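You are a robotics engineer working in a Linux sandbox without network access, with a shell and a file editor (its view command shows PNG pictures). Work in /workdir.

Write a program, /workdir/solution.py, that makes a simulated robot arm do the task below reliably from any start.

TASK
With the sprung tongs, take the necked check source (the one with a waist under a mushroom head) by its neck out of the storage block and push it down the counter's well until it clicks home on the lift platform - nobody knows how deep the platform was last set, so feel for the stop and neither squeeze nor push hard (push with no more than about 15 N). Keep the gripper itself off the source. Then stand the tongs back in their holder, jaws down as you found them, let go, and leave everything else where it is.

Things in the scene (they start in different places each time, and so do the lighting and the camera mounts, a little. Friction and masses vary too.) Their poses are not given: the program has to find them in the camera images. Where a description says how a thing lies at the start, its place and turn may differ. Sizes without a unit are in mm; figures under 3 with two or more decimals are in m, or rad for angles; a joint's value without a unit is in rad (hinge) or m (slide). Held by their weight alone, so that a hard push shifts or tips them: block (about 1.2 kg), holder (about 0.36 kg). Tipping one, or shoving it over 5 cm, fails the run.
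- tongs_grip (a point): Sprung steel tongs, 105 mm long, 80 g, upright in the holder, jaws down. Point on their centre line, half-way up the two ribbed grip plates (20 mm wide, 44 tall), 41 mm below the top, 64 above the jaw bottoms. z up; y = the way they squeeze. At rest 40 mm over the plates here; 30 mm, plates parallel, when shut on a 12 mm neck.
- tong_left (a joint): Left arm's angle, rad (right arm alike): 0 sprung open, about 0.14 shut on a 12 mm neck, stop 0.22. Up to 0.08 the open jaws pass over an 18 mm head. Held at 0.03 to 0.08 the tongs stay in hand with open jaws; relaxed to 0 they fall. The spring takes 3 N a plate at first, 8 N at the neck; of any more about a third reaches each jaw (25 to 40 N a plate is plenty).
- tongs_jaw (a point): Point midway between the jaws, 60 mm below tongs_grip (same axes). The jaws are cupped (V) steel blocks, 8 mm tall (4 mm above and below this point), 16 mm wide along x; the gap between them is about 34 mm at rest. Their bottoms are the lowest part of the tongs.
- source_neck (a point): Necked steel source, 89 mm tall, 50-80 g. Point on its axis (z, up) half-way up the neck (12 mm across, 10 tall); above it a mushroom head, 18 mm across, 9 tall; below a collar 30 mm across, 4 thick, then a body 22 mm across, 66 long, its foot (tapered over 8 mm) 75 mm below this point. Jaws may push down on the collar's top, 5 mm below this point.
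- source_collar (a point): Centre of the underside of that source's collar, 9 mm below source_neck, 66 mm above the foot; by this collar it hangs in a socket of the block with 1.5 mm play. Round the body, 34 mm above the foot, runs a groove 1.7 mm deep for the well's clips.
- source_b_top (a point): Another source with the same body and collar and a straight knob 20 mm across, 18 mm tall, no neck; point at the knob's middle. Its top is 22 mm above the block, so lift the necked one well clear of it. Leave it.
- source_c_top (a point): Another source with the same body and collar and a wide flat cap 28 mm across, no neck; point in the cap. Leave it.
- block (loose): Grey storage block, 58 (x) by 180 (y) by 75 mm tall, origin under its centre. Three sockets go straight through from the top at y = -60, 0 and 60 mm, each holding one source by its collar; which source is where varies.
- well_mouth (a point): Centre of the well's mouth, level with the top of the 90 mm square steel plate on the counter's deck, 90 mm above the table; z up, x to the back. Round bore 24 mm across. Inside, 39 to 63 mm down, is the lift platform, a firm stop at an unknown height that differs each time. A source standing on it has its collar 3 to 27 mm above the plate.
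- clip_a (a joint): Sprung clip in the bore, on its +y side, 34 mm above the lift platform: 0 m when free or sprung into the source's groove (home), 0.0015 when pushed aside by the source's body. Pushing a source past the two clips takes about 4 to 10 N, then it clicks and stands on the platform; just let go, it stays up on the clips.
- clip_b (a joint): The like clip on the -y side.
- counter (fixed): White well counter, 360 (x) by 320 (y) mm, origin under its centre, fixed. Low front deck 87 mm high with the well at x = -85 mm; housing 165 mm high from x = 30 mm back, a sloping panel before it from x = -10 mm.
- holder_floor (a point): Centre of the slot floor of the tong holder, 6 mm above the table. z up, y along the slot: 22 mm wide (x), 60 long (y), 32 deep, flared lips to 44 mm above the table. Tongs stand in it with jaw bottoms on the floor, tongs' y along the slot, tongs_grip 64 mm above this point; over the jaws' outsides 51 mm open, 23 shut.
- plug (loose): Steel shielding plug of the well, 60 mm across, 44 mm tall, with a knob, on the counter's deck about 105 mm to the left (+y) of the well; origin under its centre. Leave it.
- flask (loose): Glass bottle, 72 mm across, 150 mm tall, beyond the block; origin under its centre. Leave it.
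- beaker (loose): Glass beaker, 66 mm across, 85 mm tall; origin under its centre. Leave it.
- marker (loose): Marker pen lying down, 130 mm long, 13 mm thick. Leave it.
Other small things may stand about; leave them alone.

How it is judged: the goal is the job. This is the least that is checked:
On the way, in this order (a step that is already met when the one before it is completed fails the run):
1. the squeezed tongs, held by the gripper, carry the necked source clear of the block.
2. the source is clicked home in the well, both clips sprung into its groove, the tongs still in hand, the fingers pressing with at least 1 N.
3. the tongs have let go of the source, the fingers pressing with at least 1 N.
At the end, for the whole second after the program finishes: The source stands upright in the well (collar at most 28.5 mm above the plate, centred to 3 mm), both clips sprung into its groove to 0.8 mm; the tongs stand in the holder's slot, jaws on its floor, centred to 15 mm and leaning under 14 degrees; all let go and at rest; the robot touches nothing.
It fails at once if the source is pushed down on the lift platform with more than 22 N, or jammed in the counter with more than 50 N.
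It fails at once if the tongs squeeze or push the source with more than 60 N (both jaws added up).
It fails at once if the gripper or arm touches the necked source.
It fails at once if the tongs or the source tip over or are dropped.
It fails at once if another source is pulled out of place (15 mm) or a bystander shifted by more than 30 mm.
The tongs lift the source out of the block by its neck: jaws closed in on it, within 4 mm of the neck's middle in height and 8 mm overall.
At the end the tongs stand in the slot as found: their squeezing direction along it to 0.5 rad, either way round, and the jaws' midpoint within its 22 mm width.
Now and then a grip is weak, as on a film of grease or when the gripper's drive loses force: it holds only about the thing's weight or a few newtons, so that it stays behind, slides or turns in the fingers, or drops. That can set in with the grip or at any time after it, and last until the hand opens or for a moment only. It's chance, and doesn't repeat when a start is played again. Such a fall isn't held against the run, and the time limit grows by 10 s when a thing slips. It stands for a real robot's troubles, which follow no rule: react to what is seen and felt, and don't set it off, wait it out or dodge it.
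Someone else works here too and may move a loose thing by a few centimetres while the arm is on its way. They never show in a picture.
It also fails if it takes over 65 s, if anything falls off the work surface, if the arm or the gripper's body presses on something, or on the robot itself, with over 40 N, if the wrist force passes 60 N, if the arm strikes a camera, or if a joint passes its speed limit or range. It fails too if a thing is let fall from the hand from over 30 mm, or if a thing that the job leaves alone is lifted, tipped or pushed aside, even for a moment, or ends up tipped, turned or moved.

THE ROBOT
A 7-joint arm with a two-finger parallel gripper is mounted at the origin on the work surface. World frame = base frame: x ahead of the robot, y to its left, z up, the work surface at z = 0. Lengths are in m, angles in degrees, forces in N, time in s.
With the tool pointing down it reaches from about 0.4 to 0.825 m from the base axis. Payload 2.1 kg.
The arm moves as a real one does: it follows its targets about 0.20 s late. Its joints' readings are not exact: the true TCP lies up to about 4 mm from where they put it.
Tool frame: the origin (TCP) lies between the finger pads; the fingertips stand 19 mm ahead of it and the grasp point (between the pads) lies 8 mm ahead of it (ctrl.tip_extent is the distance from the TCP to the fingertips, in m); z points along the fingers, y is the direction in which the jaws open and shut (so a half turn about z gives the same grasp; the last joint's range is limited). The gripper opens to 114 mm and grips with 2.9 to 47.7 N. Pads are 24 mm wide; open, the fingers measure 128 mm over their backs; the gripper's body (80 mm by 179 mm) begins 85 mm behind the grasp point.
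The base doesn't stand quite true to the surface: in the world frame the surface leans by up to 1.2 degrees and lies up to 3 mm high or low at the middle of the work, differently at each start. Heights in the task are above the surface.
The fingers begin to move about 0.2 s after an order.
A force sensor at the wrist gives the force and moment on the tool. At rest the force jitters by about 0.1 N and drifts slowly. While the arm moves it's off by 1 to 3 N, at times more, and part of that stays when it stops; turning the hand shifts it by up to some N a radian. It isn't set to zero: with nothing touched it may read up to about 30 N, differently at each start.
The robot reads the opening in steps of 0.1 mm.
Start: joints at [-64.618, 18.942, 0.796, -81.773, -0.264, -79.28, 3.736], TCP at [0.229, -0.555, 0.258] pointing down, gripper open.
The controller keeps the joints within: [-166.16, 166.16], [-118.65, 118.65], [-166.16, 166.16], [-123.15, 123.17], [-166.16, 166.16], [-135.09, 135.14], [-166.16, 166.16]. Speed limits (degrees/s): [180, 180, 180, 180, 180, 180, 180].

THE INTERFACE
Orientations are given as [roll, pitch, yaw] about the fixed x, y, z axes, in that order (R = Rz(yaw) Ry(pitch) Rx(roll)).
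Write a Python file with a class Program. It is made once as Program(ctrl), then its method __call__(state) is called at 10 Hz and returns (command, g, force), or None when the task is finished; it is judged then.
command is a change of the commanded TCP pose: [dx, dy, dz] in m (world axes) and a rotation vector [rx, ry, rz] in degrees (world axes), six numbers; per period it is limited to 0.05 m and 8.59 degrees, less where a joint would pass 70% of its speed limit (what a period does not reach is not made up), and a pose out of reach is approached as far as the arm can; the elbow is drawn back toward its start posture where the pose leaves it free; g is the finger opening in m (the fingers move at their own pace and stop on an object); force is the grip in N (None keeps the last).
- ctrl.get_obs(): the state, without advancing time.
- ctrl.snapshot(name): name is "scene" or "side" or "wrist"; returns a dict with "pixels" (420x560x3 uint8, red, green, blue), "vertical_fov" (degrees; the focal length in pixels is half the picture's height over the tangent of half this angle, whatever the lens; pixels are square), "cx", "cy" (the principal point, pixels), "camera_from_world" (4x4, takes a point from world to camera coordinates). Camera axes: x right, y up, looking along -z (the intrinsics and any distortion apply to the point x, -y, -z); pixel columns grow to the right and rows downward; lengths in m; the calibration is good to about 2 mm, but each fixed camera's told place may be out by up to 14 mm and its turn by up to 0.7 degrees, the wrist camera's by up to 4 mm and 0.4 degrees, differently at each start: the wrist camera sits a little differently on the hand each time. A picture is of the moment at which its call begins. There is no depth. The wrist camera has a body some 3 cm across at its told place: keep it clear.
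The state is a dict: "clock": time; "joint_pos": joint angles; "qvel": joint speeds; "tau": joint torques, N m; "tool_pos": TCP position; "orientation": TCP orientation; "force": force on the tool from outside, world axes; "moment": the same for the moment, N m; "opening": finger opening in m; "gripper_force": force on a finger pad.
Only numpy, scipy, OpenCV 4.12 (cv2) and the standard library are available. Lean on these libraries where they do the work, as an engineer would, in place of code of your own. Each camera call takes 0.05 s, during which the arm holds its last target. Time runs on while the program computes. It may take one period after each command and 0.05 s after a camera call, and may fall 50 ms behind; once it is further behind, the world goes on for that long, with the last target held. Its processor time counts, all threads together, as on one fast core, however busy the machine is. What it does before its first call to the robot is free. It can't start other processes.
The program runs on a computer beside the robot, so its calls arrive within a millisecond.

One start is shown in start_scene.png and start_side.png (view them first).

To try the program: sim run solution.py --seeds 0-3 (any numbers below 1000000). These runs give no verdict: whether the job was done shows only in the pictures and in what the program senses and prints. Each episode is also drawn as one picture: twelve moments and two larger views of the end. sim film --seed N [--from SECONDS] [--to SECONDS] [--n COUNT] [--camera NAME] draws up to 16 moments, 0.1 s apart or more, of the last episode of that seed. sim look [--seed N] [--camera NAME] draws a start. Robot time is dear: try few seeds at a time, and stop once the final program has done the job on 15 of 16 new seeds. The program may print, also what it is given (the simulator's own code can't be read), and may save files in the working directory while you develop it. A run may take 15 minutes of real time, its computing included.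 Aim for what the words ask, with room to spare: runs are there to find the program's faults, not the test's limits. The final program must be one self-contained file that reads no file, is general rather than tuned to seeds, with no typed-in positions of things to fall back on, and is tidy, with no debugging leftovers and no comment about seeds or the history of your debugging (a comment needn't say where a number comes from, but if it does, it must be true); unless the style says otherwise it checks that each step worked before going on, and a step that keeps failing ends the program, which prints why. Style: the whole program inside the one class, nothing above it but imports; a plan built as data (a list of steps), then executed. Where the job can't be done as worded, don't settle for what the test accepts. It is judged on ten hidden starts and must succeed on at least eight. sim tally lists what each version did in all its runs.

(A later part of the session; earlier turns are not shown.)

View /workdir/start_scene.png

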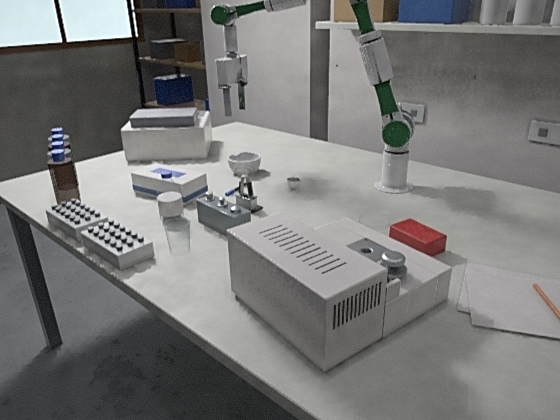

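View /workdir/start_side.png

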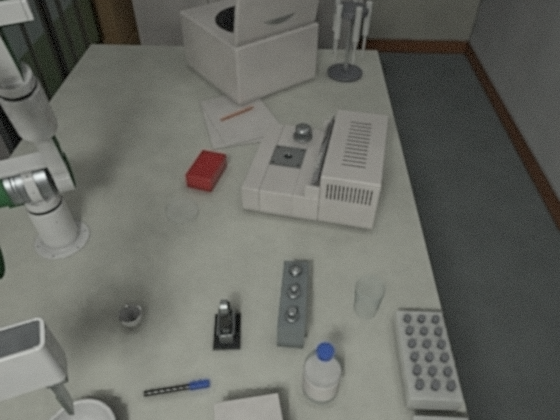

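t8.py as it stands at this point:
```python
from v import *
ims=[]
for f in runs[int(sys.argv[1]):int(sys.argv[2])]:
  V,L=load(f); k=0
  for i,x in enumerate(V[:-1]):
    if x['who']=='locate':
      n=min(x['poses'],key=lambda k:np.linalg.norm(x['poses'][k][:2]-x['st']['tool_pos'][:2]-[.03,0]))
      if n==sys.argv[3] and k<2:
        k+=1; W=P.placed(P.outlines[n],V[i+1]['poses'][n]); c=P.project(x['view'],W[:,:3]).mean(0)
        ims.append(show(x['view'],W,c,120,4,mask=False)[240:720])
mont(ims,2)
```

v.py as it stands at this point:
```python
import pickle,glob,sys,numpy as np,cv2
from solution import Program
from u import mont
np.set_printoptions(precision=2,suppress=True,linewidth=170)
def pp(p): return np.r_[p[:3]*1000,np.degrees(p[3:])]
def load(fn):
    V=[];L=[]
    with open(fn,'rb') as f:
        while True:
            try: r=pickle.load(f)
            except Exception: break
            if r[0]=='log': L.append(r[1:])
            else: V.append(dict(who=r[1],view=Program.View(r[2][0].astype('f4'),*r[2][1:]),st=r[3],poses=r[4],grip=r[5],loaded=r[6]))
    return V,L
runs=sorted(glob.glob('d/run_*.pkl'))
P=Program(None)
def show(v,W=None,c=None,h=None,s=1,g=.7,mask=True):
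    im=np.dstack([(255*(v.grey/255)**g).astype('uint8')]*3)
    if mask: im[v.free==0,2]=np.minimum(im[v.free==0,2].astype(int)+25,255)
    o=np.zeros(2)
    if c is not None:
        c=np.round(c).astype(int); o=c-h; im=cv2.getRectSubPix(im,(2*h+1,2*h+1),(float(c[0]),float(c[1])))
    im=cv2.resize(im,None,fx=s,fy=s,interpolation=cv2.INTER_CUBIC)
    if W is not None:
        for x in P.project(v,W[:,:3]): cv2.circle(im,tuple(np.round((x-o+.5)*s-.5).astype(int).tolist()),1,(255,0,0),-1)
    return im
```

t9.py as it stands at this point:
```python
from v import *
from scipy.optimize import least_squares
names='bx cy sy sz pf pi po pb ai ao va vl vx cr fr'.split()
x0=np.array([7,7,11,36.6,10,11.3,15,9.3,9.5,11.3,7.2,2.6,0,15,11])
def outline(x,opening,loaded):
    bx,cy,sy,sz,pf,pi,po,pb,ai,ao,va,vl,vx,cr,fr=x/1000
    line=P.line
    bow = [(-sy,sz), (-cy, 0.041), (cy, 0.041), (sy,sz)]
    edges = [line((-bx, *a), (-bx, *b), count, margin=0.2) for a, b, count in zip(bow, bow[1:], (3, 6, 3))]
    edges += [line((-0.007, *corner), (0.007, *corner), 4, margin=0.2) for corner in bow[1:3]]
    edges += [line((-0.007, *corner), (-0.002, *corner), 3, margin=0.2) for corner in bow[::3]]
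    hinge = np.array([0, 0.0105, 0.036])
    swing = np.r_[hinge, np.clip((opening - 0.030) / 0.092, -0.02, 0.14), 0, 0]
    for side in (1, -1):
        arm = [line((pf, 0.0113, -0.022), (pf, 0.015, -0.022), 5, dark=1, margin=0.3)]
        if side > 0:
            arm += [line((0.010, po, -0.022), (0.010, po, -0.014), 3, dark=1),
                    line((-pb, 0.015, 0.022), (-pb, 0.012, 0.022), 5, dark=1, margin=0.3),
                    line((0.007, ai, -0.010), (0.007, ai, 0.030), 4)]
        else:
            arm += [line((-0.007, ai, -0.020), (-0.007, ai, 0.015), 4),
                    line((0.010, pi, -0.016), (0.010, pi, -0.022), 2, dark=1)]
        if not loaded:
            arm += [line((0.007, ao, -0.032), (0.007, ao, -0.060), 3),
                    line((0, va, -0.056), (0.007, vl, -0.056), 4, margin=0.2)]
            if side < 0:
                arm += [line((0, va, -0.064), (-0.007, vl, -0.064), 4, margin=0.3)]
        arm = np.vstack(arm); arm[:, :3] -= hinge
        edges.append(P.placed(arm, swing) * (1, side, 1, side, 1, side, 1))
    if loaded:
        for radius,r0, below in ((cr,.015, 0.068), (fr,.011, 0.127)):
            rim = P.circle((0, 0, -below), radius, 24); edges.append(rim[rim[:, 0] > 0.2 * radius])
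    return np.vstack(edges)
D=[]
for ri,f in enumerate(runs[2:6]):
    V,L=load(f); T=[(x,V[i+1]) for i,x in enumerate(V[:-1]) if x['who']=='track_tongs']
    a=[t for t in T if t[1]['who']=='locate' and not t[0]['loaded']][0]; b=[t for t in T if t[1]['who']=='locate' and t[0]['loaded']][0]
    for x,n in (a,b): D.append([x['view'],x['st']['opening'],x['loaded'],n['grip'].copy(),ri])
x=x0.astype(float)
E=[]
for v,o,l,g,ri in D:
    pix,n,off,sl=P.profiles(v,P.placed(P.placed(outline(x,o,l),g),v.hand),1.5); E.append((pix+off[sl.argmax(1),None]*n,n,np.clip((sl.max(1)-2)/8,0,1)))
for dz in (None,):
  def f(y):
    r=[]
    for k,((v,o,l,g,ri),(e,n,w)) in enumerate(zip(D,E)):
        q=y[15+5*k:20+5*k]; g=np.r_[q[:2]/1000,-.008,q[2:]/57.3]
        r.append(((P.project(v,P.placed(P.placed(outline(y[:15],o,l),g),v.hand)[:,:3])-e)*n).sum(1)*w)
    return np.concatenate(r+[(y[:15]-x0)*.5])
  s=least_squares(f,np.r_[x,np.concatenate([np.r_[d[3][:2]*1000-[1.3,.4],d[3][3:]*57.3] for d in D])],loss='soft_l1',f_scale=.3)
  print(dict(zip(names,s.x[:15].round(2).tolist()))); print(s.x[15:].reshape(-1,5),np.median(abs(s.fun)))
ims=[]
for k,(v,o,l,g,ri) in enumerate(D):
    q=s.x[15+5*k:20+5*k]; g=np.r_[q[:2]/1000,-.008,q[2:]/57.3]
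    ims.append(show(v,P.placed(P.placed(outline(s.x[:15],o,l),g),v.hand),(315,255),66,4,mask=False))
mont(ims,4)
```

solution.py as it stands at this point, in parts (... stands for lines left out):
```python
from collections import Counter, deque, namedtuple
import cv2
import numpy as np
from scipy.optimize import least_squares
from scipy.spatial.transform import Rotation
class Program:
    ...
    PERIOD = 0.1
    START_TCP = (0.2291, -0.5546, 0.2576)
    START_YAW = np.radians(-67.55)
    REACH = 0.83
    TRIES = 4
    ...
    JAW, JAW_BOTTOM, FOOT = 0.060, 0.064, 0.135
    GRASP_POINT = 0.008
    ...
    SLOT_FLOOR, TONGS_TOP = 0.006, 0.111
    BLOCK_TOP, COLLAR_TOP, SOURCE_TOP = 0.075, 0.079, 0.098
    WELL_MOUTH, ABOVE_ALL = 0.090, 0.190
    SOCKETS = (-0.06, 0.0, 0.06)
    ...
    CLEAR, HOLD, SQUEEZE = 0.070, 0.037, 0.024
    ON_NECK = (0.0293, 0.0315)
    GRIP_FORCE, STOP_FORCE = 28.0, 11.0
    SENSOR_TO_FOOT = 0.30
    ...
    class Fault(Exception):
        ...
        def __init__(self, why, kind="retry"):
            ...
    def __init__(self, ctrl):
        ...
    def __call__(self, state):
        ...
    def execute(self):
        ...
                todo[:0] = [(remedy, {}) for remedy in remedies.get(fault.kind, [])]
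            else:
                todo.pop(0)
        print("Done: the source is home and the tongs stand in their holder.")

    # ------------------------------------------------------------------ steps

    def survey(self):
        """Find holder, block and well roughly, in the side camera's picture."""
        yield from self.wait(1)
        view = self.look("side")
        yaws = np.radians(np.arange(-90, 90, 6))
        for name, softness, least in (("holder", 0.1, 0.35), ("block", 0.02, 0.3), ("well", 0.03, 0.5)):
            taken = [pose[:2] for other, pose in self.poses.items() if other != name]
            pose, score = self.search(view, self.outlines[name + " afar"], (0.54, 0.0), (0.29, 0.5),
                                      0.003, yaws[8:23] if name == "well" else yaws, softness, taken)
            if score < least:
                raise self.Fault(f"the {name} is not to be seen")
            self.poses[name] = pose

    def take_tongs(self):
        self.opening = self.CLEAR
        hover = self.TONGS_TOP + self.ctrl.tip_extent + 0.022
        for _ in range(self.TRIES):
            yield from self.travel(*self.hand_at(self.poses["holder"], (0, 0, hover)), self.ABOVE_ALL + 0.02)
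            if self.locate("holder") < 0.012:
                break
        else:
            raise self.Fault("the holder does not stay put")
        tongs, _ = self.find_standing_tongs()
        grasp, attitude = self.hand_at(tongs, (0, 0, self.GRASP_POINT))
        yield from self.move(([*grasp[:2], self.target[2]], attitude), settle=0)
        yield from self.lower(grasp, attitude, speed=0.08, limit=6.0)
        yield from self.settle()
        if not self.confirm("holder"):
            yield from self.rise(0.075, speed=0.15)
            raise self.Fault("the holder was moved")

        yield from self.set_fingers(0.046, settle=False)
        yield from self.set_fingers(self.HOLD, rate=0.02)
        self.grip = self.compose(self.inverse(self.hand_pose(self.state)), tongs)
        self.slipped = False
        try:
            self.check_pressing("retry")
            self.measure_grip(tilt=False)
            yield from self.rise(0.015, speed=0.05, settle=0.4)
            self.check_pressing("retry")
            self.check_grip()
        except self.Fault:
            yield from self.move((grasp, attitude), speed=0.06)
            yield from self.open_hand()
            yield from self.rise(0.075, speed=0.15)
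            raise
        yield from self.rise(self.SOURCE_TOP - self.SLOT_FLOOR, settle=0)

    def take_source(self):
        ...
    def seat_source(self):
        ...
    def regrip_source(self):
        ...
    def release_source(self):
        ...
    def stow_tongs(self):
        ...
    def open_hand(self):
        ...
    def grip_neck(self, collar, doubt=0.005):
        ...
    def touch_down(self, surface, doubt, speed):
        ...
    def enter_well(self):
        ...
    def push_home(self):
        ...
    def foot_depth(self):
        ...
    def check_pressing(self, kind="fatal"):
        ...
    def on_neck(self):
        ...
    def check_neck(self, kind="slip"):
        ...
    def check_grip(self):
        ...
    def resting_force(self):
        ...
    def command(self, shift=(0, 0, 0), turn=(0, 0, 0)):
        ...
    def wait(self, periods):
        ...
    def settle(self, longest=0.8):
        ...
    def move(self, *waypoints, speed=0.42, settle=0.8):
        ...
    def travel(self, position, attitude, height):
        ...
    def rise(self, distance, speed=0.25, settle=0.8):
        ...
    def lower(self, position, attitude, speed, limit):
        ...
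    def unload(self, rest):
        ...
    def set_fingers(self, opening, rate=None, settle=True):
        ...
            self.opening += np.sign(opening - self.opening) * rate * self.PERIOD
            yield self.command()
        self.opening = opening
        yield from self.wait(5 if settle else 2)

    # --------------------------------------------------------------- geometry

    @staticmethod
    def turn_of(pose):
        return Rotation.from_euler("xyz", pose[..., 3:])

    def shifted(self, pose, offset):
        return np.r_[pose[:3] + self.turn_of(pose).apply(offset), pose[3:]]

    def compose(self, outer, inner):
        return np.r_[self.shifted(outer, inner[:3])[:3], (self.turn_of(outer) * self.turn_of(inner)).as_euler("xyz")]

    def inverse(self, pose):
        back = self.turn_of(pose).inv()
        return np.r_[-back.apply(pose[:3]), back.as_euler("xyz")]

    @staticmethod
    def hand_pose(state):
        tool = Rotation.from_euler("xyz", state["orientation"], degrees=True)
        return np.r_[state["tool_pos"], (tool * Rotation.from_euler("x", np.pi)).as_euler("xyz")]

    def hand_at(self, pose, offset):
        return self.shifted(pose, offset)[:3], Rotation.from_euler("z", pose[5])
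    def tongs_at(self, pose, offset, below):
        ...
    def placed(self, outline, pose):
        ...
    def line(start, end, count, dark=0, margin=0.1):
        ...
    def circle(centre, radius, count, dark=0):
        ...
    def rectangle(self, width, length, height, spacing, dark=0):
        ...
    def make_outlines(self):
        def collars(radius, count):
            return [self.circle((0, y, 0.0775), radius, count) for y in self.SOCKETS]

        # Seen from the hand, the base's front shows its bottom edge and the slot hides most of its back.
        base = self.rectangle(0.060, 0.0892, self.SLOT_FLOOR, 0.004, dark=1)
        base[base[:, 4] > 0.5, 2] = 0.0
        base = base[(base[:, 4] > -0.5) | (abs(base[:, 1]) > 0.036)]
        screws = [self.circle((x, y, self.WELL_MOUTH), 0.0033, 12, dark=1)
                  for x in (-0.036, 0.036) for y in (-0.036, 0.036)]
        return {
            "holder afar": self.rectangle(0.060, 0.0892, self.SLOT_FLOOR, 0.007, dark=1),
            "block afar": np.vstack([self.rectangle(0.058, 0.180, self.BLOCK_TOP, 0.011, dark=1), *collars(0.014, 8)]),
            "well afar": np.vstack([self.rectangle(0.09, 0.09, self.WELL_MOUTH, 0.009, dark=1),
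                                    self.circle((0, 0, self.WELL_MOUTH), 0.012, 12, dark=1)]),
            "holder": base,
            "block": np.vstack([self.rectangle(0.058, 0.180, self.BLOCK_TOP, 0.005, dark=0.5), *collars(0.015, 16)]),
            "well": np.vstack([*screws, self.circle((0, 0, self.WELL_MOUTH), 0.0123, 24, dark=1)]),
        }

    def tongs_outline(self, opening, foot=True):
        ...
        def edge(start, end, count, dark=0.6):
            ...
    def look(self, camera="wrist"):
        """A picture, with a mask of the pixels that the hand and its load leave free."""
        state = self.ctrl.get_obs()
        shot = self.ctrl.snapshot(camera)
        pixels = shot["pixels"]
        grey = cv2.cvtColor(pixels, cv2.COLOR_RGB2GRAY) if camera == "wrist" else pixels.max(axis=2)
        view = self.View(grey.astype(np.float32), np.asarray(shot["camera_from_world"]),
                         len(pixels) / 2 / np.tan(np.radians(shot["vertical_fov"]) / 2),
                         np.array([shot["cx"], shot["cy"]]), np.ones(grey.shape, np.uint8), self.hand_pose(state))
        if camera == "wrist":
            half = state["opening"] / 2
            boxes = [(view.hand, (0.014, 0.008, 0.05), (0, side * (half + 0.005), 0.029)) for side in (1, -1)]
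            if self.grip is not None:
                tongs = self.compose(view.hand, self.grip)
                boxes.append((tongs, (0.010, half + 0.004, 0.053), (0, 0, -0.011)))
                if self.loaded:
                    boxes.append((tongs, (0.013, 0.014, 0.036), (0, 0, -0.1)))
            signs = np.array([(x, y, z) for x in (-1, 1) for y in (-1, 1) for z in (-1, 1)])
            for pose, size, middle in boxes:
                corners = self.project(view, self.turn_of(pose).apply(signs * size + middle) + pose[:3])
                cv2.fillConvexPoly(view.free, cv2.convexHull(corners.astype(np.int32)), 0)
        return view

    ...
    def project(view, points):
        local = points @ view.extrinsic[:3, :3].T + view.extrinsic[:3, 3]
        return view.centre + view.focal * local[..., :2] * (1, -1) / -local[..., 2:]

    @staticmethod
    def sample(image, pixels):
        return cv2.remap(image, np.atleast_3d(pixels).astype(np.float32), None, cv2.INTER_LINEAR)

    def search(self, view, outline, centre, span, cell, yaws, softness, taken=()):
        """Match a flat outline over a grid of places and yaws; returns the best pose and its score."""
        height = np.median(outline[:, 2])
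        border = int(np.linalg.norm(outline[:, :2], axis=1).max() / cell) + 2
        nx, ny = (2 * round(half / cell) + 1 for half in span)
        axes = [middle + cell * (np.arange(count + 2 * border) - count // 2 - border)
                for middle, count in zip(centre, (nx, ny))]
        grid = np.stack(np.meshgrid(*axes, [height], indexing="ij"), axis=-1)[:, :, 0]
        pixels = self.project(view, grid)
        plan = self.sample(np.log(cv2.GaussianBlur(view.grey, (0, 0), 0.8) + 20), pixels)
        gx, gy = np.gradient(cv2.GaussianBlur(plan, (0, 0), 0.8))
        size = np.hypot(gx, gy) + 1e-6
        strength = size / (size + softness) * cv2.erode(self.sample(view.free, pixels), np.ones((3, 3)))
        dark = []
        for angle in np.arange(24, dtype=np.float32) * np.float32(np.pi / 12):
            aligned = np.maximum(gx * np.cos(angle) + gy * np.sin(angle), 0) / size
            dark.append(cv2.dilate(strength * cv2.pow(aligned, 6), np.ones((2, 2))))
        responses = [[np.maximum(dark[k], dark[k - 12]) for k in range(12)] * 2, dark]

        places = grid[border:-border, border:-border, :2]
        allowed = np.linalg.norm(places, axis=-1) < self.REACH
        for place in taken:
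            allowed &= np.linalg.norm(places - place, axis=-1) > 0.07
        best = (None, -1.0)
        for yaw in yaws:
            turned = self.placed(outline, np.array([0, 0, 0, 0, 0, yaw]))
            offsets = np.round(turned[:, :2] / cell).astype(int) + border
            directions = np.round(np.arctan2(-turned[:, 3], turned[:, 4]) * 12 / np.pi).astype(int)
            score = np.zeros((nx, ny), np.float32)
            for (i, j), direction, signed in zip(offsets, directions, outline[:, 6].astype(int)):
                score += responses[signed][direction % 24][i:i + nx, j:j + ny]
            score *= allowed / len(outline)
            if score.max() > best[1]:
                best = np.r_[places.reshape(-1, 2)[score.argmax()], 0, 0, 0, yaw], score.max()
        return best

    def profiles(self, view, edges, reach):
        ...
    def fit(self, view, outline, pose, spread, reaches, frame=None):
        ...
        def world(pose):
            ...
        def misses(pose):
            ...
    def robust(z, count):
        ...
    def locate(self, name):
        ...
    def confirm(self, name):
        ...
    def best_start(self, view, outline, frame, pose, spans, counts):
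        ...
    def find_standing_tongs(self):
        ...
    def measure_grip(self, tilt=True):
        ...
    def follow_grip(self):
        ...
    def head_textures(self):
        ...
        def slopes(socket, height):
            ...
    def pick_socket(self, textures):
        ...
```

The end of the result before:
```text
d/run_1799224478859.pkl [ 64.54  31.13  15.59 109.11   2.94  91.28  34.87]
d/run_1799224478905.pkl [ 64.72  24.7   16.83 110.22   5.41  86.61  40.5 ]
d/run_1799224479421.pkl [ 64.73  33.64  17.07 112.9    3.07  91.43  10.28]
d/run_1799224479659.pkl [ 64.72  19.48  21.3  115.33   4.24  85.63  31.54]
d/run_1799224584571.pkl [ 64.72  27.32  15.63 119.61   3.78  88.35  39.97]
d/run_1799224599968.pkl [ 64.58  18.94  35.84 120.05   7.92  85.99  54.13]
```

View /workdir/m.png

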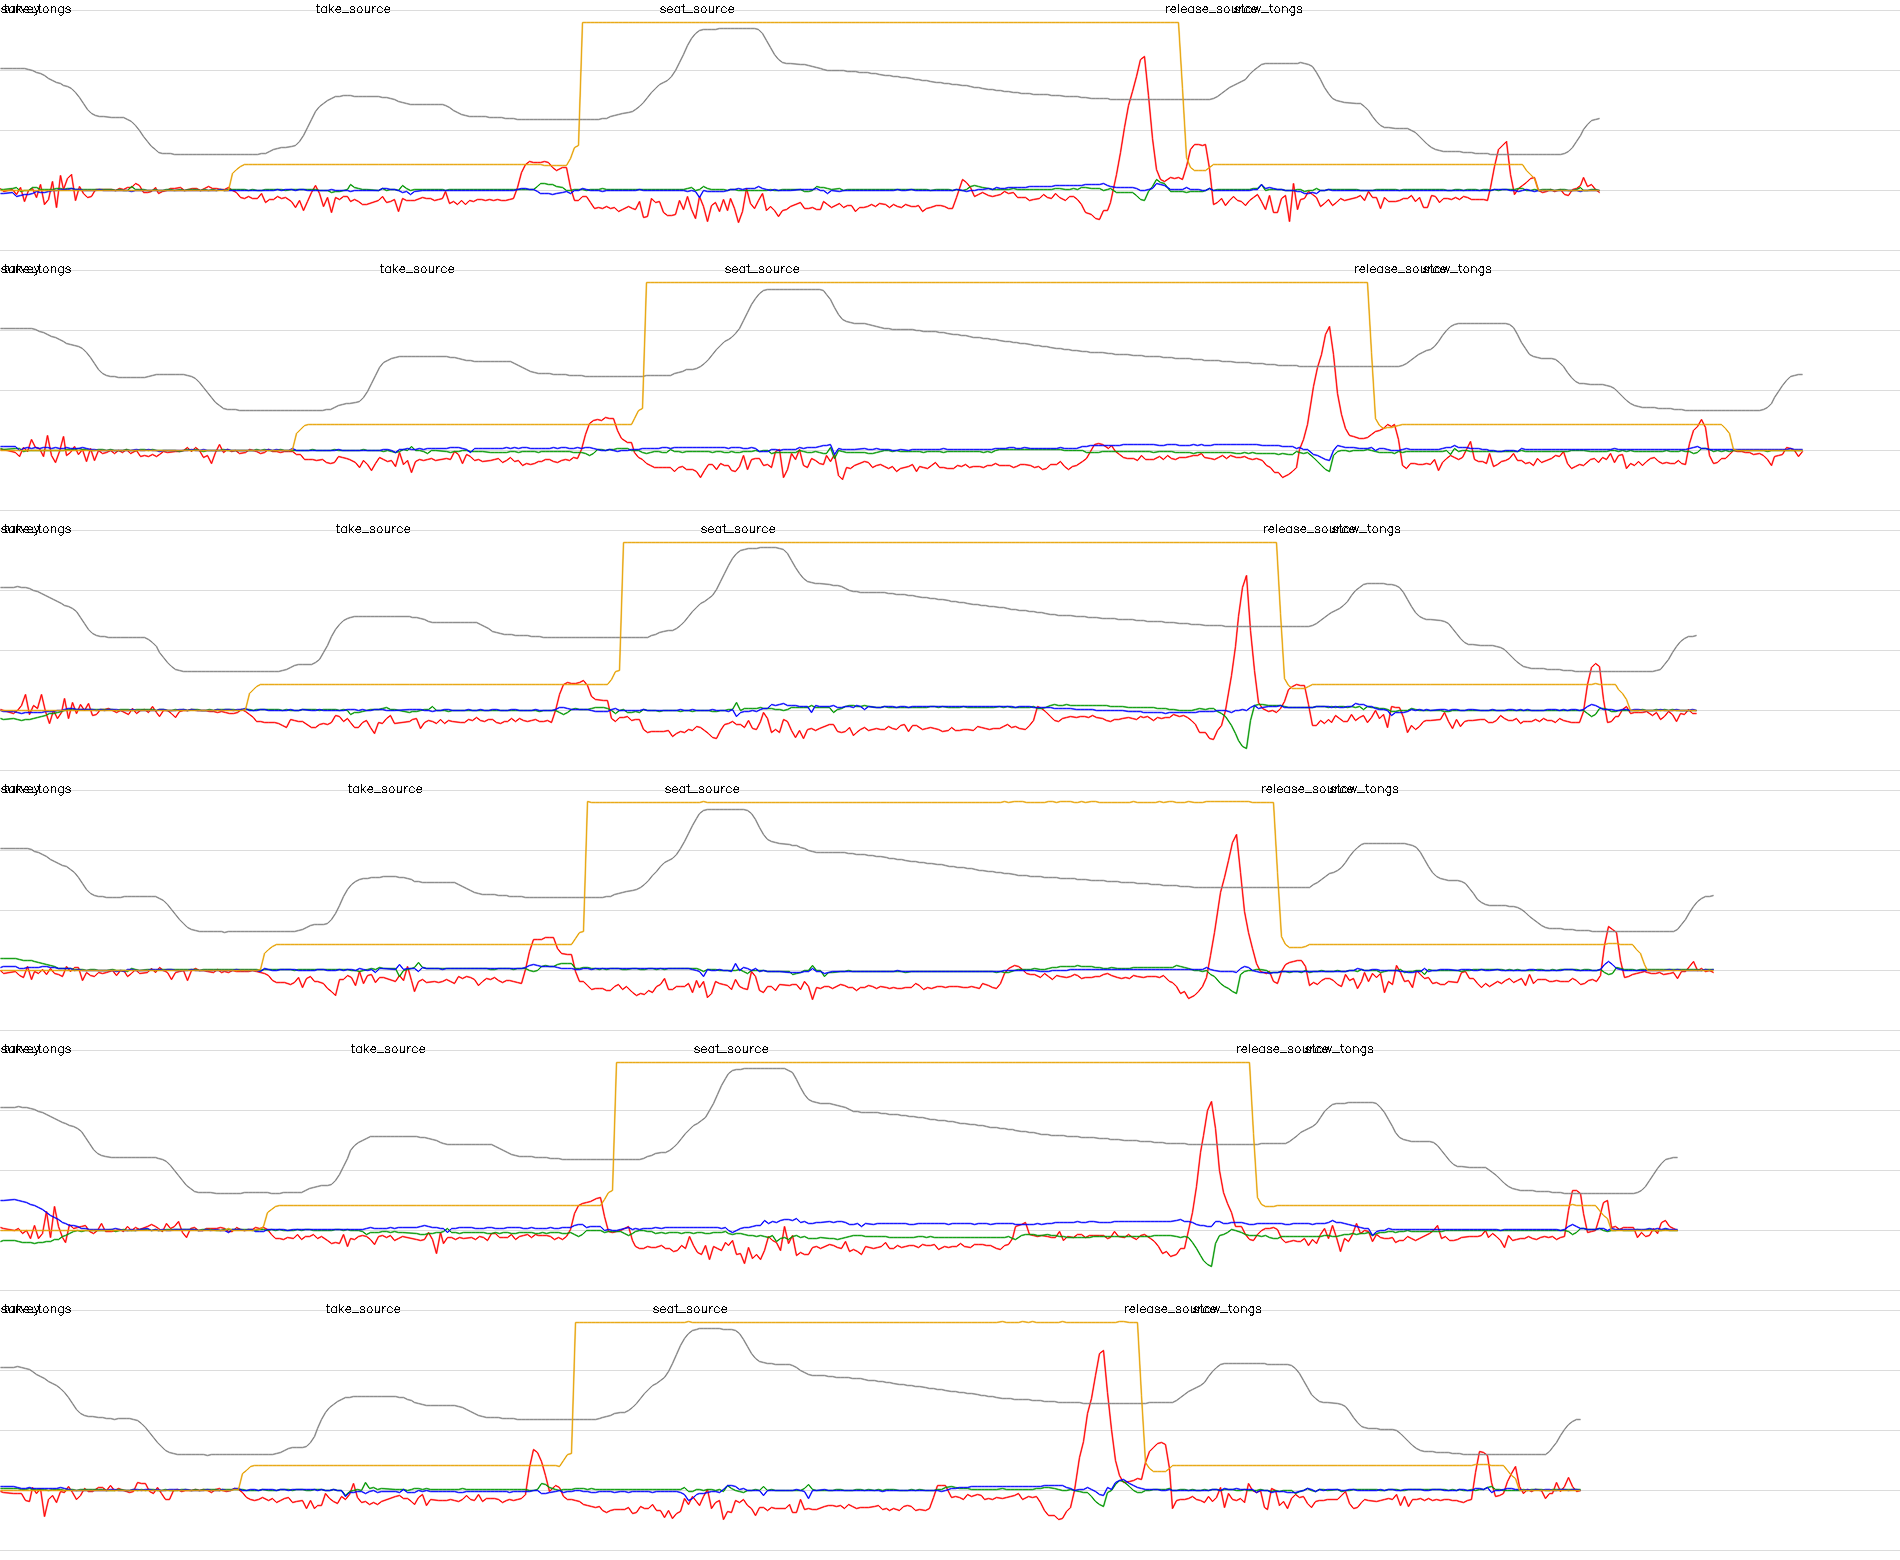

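```bash
cd /workdir; python3 t8.py 8 12 block; cat > t13.py <<'E'
from v import *
v0=load(runs[0])[0][0]['view']; out=[]
for s in range(48):
    v=v0._replace(grey=cv2.imread(f'side/{s}.png').max(2).astype('f4')); taken=[];o=[]
    yaws = np.radians(np.arange(-90, 90, 6))
    for name, soft in (("holder", 0.1), ("block", 0.02), ("well", 0.03)):
        a=(v,P.outlines[name+' afar'],(.54,0),(.29,.5),.003,yaws[8:23] if name=='well' else yaws,soft)
        p,sc=P.search(*a,taken); taken=taken+[p[:2]]; p2,s2=P.search(*a,taken); o+=[sc,s2,*p[:2]]
    out.append(o)
out=np.array(out); print(out.min(0),out.max(0)); m=out[:,::4]-out[:,1::4]; print(np.sort(m,0)[:6].T); print(out[m.argmin(0)],m.argmin(0))
E
python3 t13.py
```

View /workdir/m.png

```text
[ 0.47  0.27  0.34 -0.37  0.46  0.37  0.46 -0.34  0.67  0.29  0.44  0.05] [ 0.66  0.46  0.56 -0.06  0.66  0.57  0.72  0.27  0.79  0.46  0.64  0.34]
[[0.13 0.14 0.14 0.15 0.15 0.15]
 [0.02 0.02 0.02 0.03 0.04 0.04]
 [0.25 0.26 0.26 0.3  0.3  0.3 ]]
[[ 0.47  0.34  0.4  -0.15  0.54  0.45  0.57 -0.22  0.71  0.33  0.6   0.17]
 [ 0.6   0.35  0.48 -0.17  0.52  0.51  0.59 -0.2   0.69  0.43  0.58  0.29]
 [ 0.58  0.29  0.43 -0.29  0.48  0.4   0.61 -0.3   0.68  0.43  0.48  0.32]] [10  6 13]
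```

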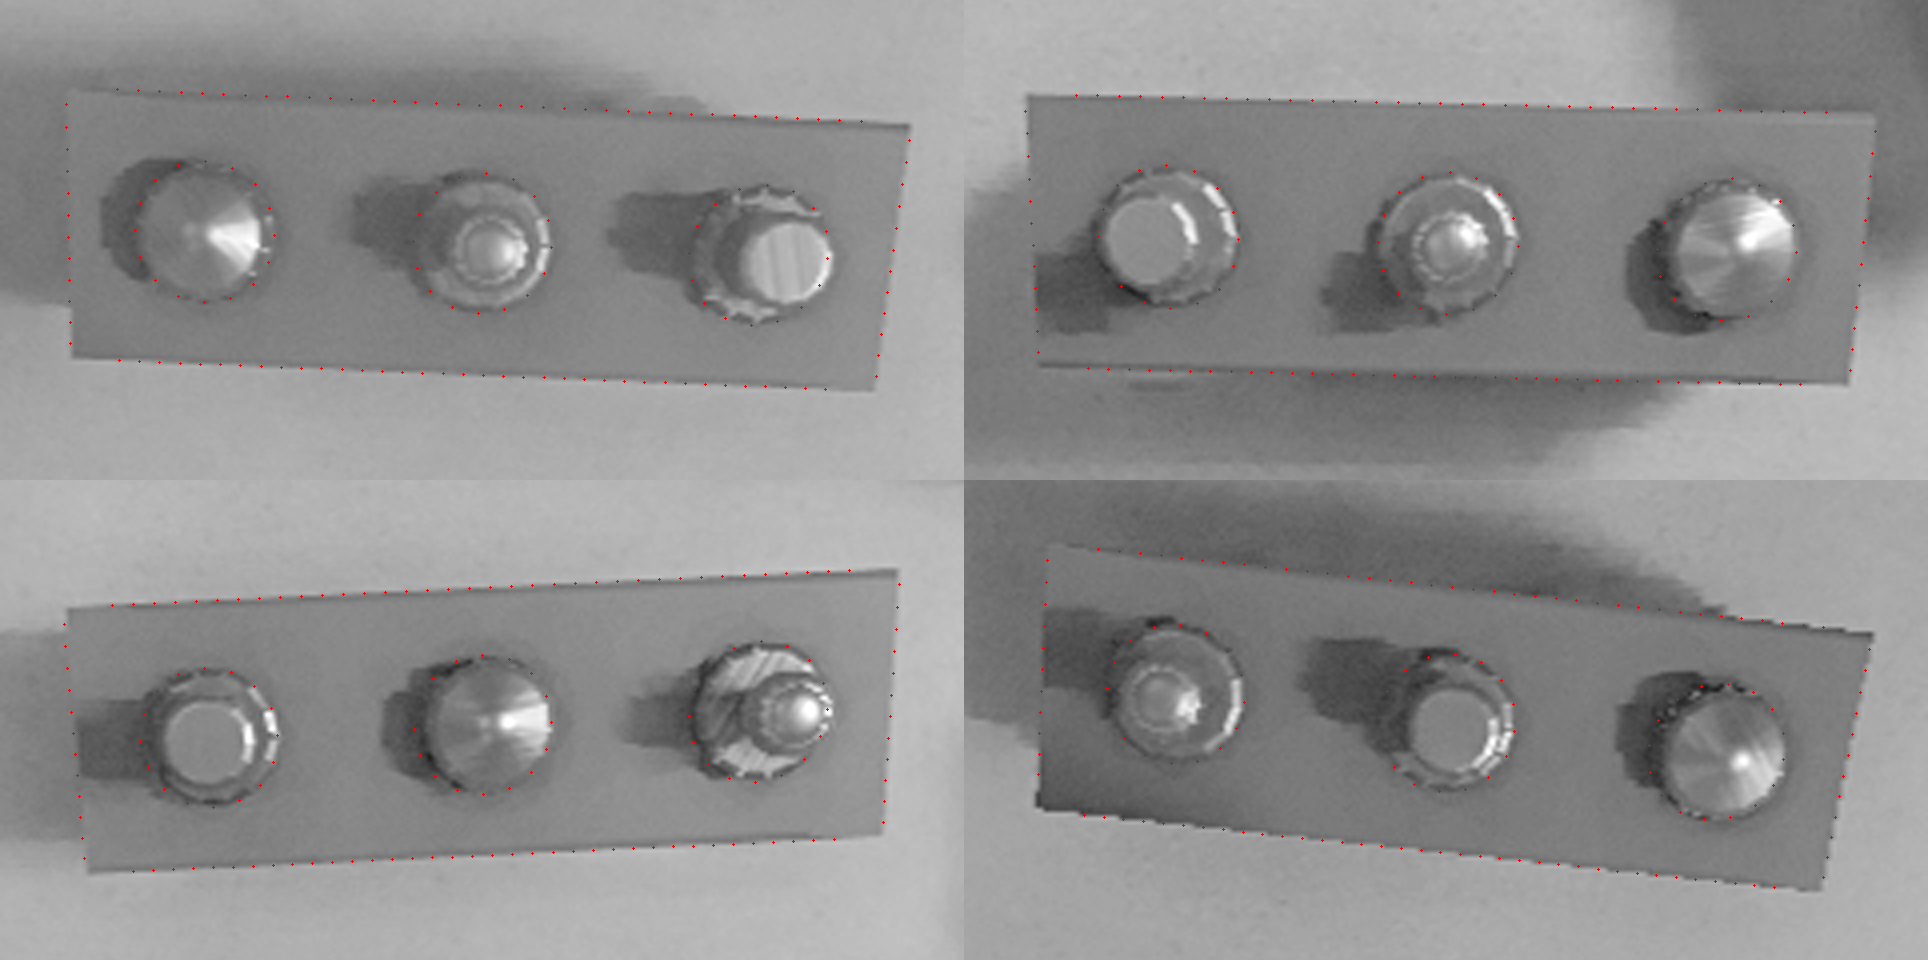

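```bash
cd /workdir; for s in $(seq 48 79); do f=$(sim look --seed $s --camera side | awk '{print $2}'); cp $f side/$s.png; done; python3 - <<'E'
s=open('solution.py').read()
s=s.replace('''        for place in taken:
            allowed &= np.linalg.norm(places - place, axis=-1) > 0.07''','''        for place, radius in taken:
            allowed &= np.linalg.norm(places - place, axis=-1) > radius''')
open('solution.py','w').write(s)
E
cat > t13.py <<'E'
from v import *
v0=load(runs[0])[0][0]['view']; yaws = np.radians(np.arange(-90, 90, 6))
B=lambda d,n,r,z,cd:np.vstack([P.rectangle(0.058, 0.180, .075, 0.011, dark=d)]+[P.circle((0,y,z),r,n,cd) for y in P.SOCKETS])
var=dict(a=(B(1,8,.014,.0775,0),.02),b=(B(1,12,.014,.0775,0),.05),c=(B(1,12,.013,.0775,0),.02),d=(B(1,16,.012,.0775,0),.04))
res={k:[] for k in var}; ims=[]
for s in range(80):
    v=v0._replace(grey=cv2.imread(f'side/{s}.png').max(2).astype('f4'))
    S=lambda o,y,soft,t:P.search(v,o,(.54,0),(.29,.5),.003,y,soft,t)
    w,_=S(P.outlines['well afar'],yaws[8:23],.03,[]); t=[(P.shifted(w,(.085,0,0))[:2],.2)]
    h,_=S(P.outlines['holder afar'],yaws,.1,t); t.append((h[:2],.08))
    for k,(o,soft) in var.items():
        p,sc=S(o,yaws,soft,t); p2,s2=S(o,yaws,soft,t+[(p[:2],.1)]); p3,s3=S(o,yaws,soft,t+[(p[:2],.03)]); res[k].append([sc,sc-s2,sc-s3,*p[:2],*p2[:2],np.linalg.norm(p[:2]-t[0][0]),np.linalg.norm(p[:2]-h[:2]),np.linalg.norm(h[:2]-t[0][0])])
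for k,r in res.items():
    r=np.array(r); print(k,r.min(0),r.max(0)); print(r[np.argsort(r[:,1])[:4]],np.sort(r[:,2])[:5], abs(r[:,3:5]-np.array(res['a'])[:,3:5]).max())
E
python3 t13.py
```

```text
a [ 0.43  0.01  0.01  0.45 -0.36  0.27 -0.45  0.28  0.08  0.29] [ 0.66  0.28  0.14  0.72 -0.11  0.79  0.48  0.66  0.36  0.69]
[[ 0.43  0.01  0.01  0.62 -0.14  0.56 -0.42  0.33  0.21  0.45]
 [ 0.44  0.03  0.03  0.61 -0.29  0.49  0.3   0.51  0.15  0.56]
 [ 0.49  0.03  0.03  0.45 -0.36  0.52 -0.18  0.66  0.08  0.58]
 [ 0.5   0.04  0.03  0.58 -0.3   0.48 -0.3   0.59  0.14  0.51]] [0.01 0.01 0.02 0.02 0.02] 0.0
b [ 0.3   0.    0.    0.45 -0.37  0.37 -0.45  0.29  0.08  0.29] [ 0.49  0.2   0.1   0.72 -0.11  0.71  0.44  0.65  0.36  0.69]
[[ 0.3   0.    0.    0.45 -0.31  0.63 -0.14  0.52  0.08  0.45]
 [ 0.32  0.01  0.01  0.59 -0.34  0.47 -0.4   0.48  0.14  0.48]
 [ 0.38  0.01  0.01  0.5  -0.37  0.63 -0.15  0.52  0.08  0.45]
 [ 0.36  0.01  0.01  0.59 -0.29  0.49 -0.29  0.59  0.14  0.51]] [0.   0.01 0.01 0.01 0.01] 0.213
c [ 0.44  0.01  0.    0.46 -0.36  0.35 -0.45  0.27  0.08  0.29] [ 0.65  0.29  0.15  0.72 -0.11  0.71  0.47  0.65  0.36  0.69]
[[ 0.47  0.01  0.01  0.46 -0.36  0.52 -0.18  0.65  0.08  0.58]
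 [ 0.44  0.04  0.02  0.59 -0.34  0.47 -0.4   0.48  0.14  0.48]
 [ 0.5   0.05  0.05  0.59 -0.29  0.49 -0.29  0.58  0.14  0.51]
 [ 0.46  0.05  0.    0.7  -0.29  0.49 -0.2   0.45  0.29  0.31]] [0.   0.01 0.01 0.02 0.02] 0.04800000000000004
d [ 0.36  0.01  0.01  0.46 -0.36  0.37 -0.45  0.28  0.08  0.29] [ 0.54  0.23  0.11  0.72 -0.11  0.69  0.45  0.65  0.36  0.69]
[[ 0.42  0.01  0.01  0.63 -0.15  0.5  -0.37  0.28  0.2   0.45]
 [ 0.39  0.02  0.02  0.46 -0.36  0.52 -0.2   0.65  0.08  0.58]
 [ 0.38  0.02  0.01  0.69 -0.23  0.49 -0.2   0.39  0.25  0.31]
 [ 0.4   0.02  0.02  0.59 -0.29  0.49 -0.29  0.59  0.14  0.51]] [0.01 0.01 0.02 0.02 0.02] 0.06299999999999997
```

```bash
cd /workdir; python3 - <<'E'
s=open('solution.py').read()
def rep(a,b):
    global s
    assert s.count(a)==1,(a,s.count(a)); s=s.replace(a,b)
def between(a,b,new):
    global s
    i=s.index(a); j=s.index(b,i); s=s[:i]+new+s[j:]
between('    def survey','    def take_tongs','''    def survey(self):
        """Find well, holder and block roughly; what has been found is masked out for the rest."""
        yield from self.wait(1)
        view = self.look("side")
        for name, turn, softness, size, middle in (("well", 45, 0.03, (0.18, 0.16, 0.06), (0.085, 0, 0.06)),
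                                                   ("holder", 90, 0.1, (0.034, 0.05, 0.055), (0, 0, 0.055)),
                                                   ("block", 90, 0.02, (0.029, 0.09, 0.04), (0, 0, 0.04))):
            pose, score = self.search(view, self.outlines[name + " afar"], (0.54, 0.0), (0.29, 0.5), 0.003,
                                      np.radians(np.arange(-turn, turn, 5)), softness, dark_inside=name != "well")
            if score < 0.25:
                raise self.Fault(f"the {name} is not to be seen")
            self.poses[name] = pose
            self.mask_box(view, pose, size, middle)

''')
between('            boxes = [(view.hand','    @staticmethod\n    def project','''            for side in (1, -1):
                self.mask_box(view, view.hand, (0.014, 0.008, 0.05), (0, side * (half + 0.005), 0.029))
            if self.grip is not None:
                tongs = self.compose(view.hand, self.grip)
                self.mask_box(view, tongs, (0.010, half + 0.004, 0.053), (0, 0, -0.011))
                if self.loaded:
                    self.mask_box(view, tongs, (0.013, 0.014, 0.036), (0, 0, -0.1))
        return view

    def mask_box(self, view, pose, half_size, middle):
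        signs = np.array([(x, y, z) for x in (-1, 1) for y in (-1, 1) for z in (-1, 1)])
        corners = self.project(view, self.turn_of(pose).apply(signs * half_size + middle) + pose[:3])
        cv2.fillConvexPoly(view.free, cv2.convexHull(corners.astype(np.int32)), 0)

''')
rep("softness, taken=()):","softness, dark_inside=False):")
rep('''        for place, radius in taken:
            allowed &= np.linalg.norm(places - place, axis=-1) > radius
''','')
rep('''        strength = size / (size + softness) * cv2.erode(self.sample(view.free, pixels), np.ones((3, 3)))
''','''        free = cv2.erode(self.sample(view.free, pixels), np.ones((3, 3)))
        strength = size / (size + softness) * free
        darkness = np.clip((np.median(plan) - plan) / 0.15, 0, 1) * free
''')
rep('''            score *= allowed / len(outline)
''','''            score *= allowed / len(outline)
            if dark_inside:
                inside = np.round(0.7 * turned[::3, :2] / cell).astype(int) + border
                score *= sum(darkness[i:i + nx, j:j + ny] for i, j in inside) / len(inside)
''')
open('solution.py','w').write(s)
E
cat > t13.py <<'E'
from v import *
import time
v0=load(runs[0])[0][0]['view']; os_=P.search; R_=[]; ims=[]
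def se(v,*a,**k):
    p,sc=os_(v,*a,**k); v2=v._replace(free=v.free.copy()); P.mask_box(v2,p,(.03,.07,.04),(0,0,.04+.03*(a[-1]==.03))); R_[-1]+=[sc,sc-os_(v2,*a,**k)[1],*p[:2]]; return p,sc
P.search=se
for s in range(80):
    v=v0._replace(grey=cv2.imread(f'side/{s}.png').max(2).astype('f4'),free=np.ones((420,560),'uint8')); P.look=lambda c:v; R_.append([])
    try: list(P.survey())
    except P.Fault as e: print(s,e)
    ims.append(show(v,np.vstack([P.placed(P.outlines[n+' afar'],P.poses[n]) for n in P.poses]),mask=False,g=1)[220:420,140:380])
r=np.array(R_); print(r.min(0),'\n',r.max(0)); print(np.sort(r[:,[1,5,9]],0)[:5].T); mont(ims,10)
E
python3 t13.py
```

View /workdir/m.png

```text
[ 0.66  0.18  0.44  0.05  0.47  0.19  0.34 -0.37  0.36  0.09  0.46 -0.35] 
 [ 0.81  0.41  0.64  0.39  0.66  0.44  0.56 -0.06  0.65  0.49  0.72 -0.11]
[[0.18 0.22 0.23 0.23 0.24]
 [0.19 0.19 0.2  0.22 0.22]
 [0.09 0.11 0.12 0.13 0.14]]
```

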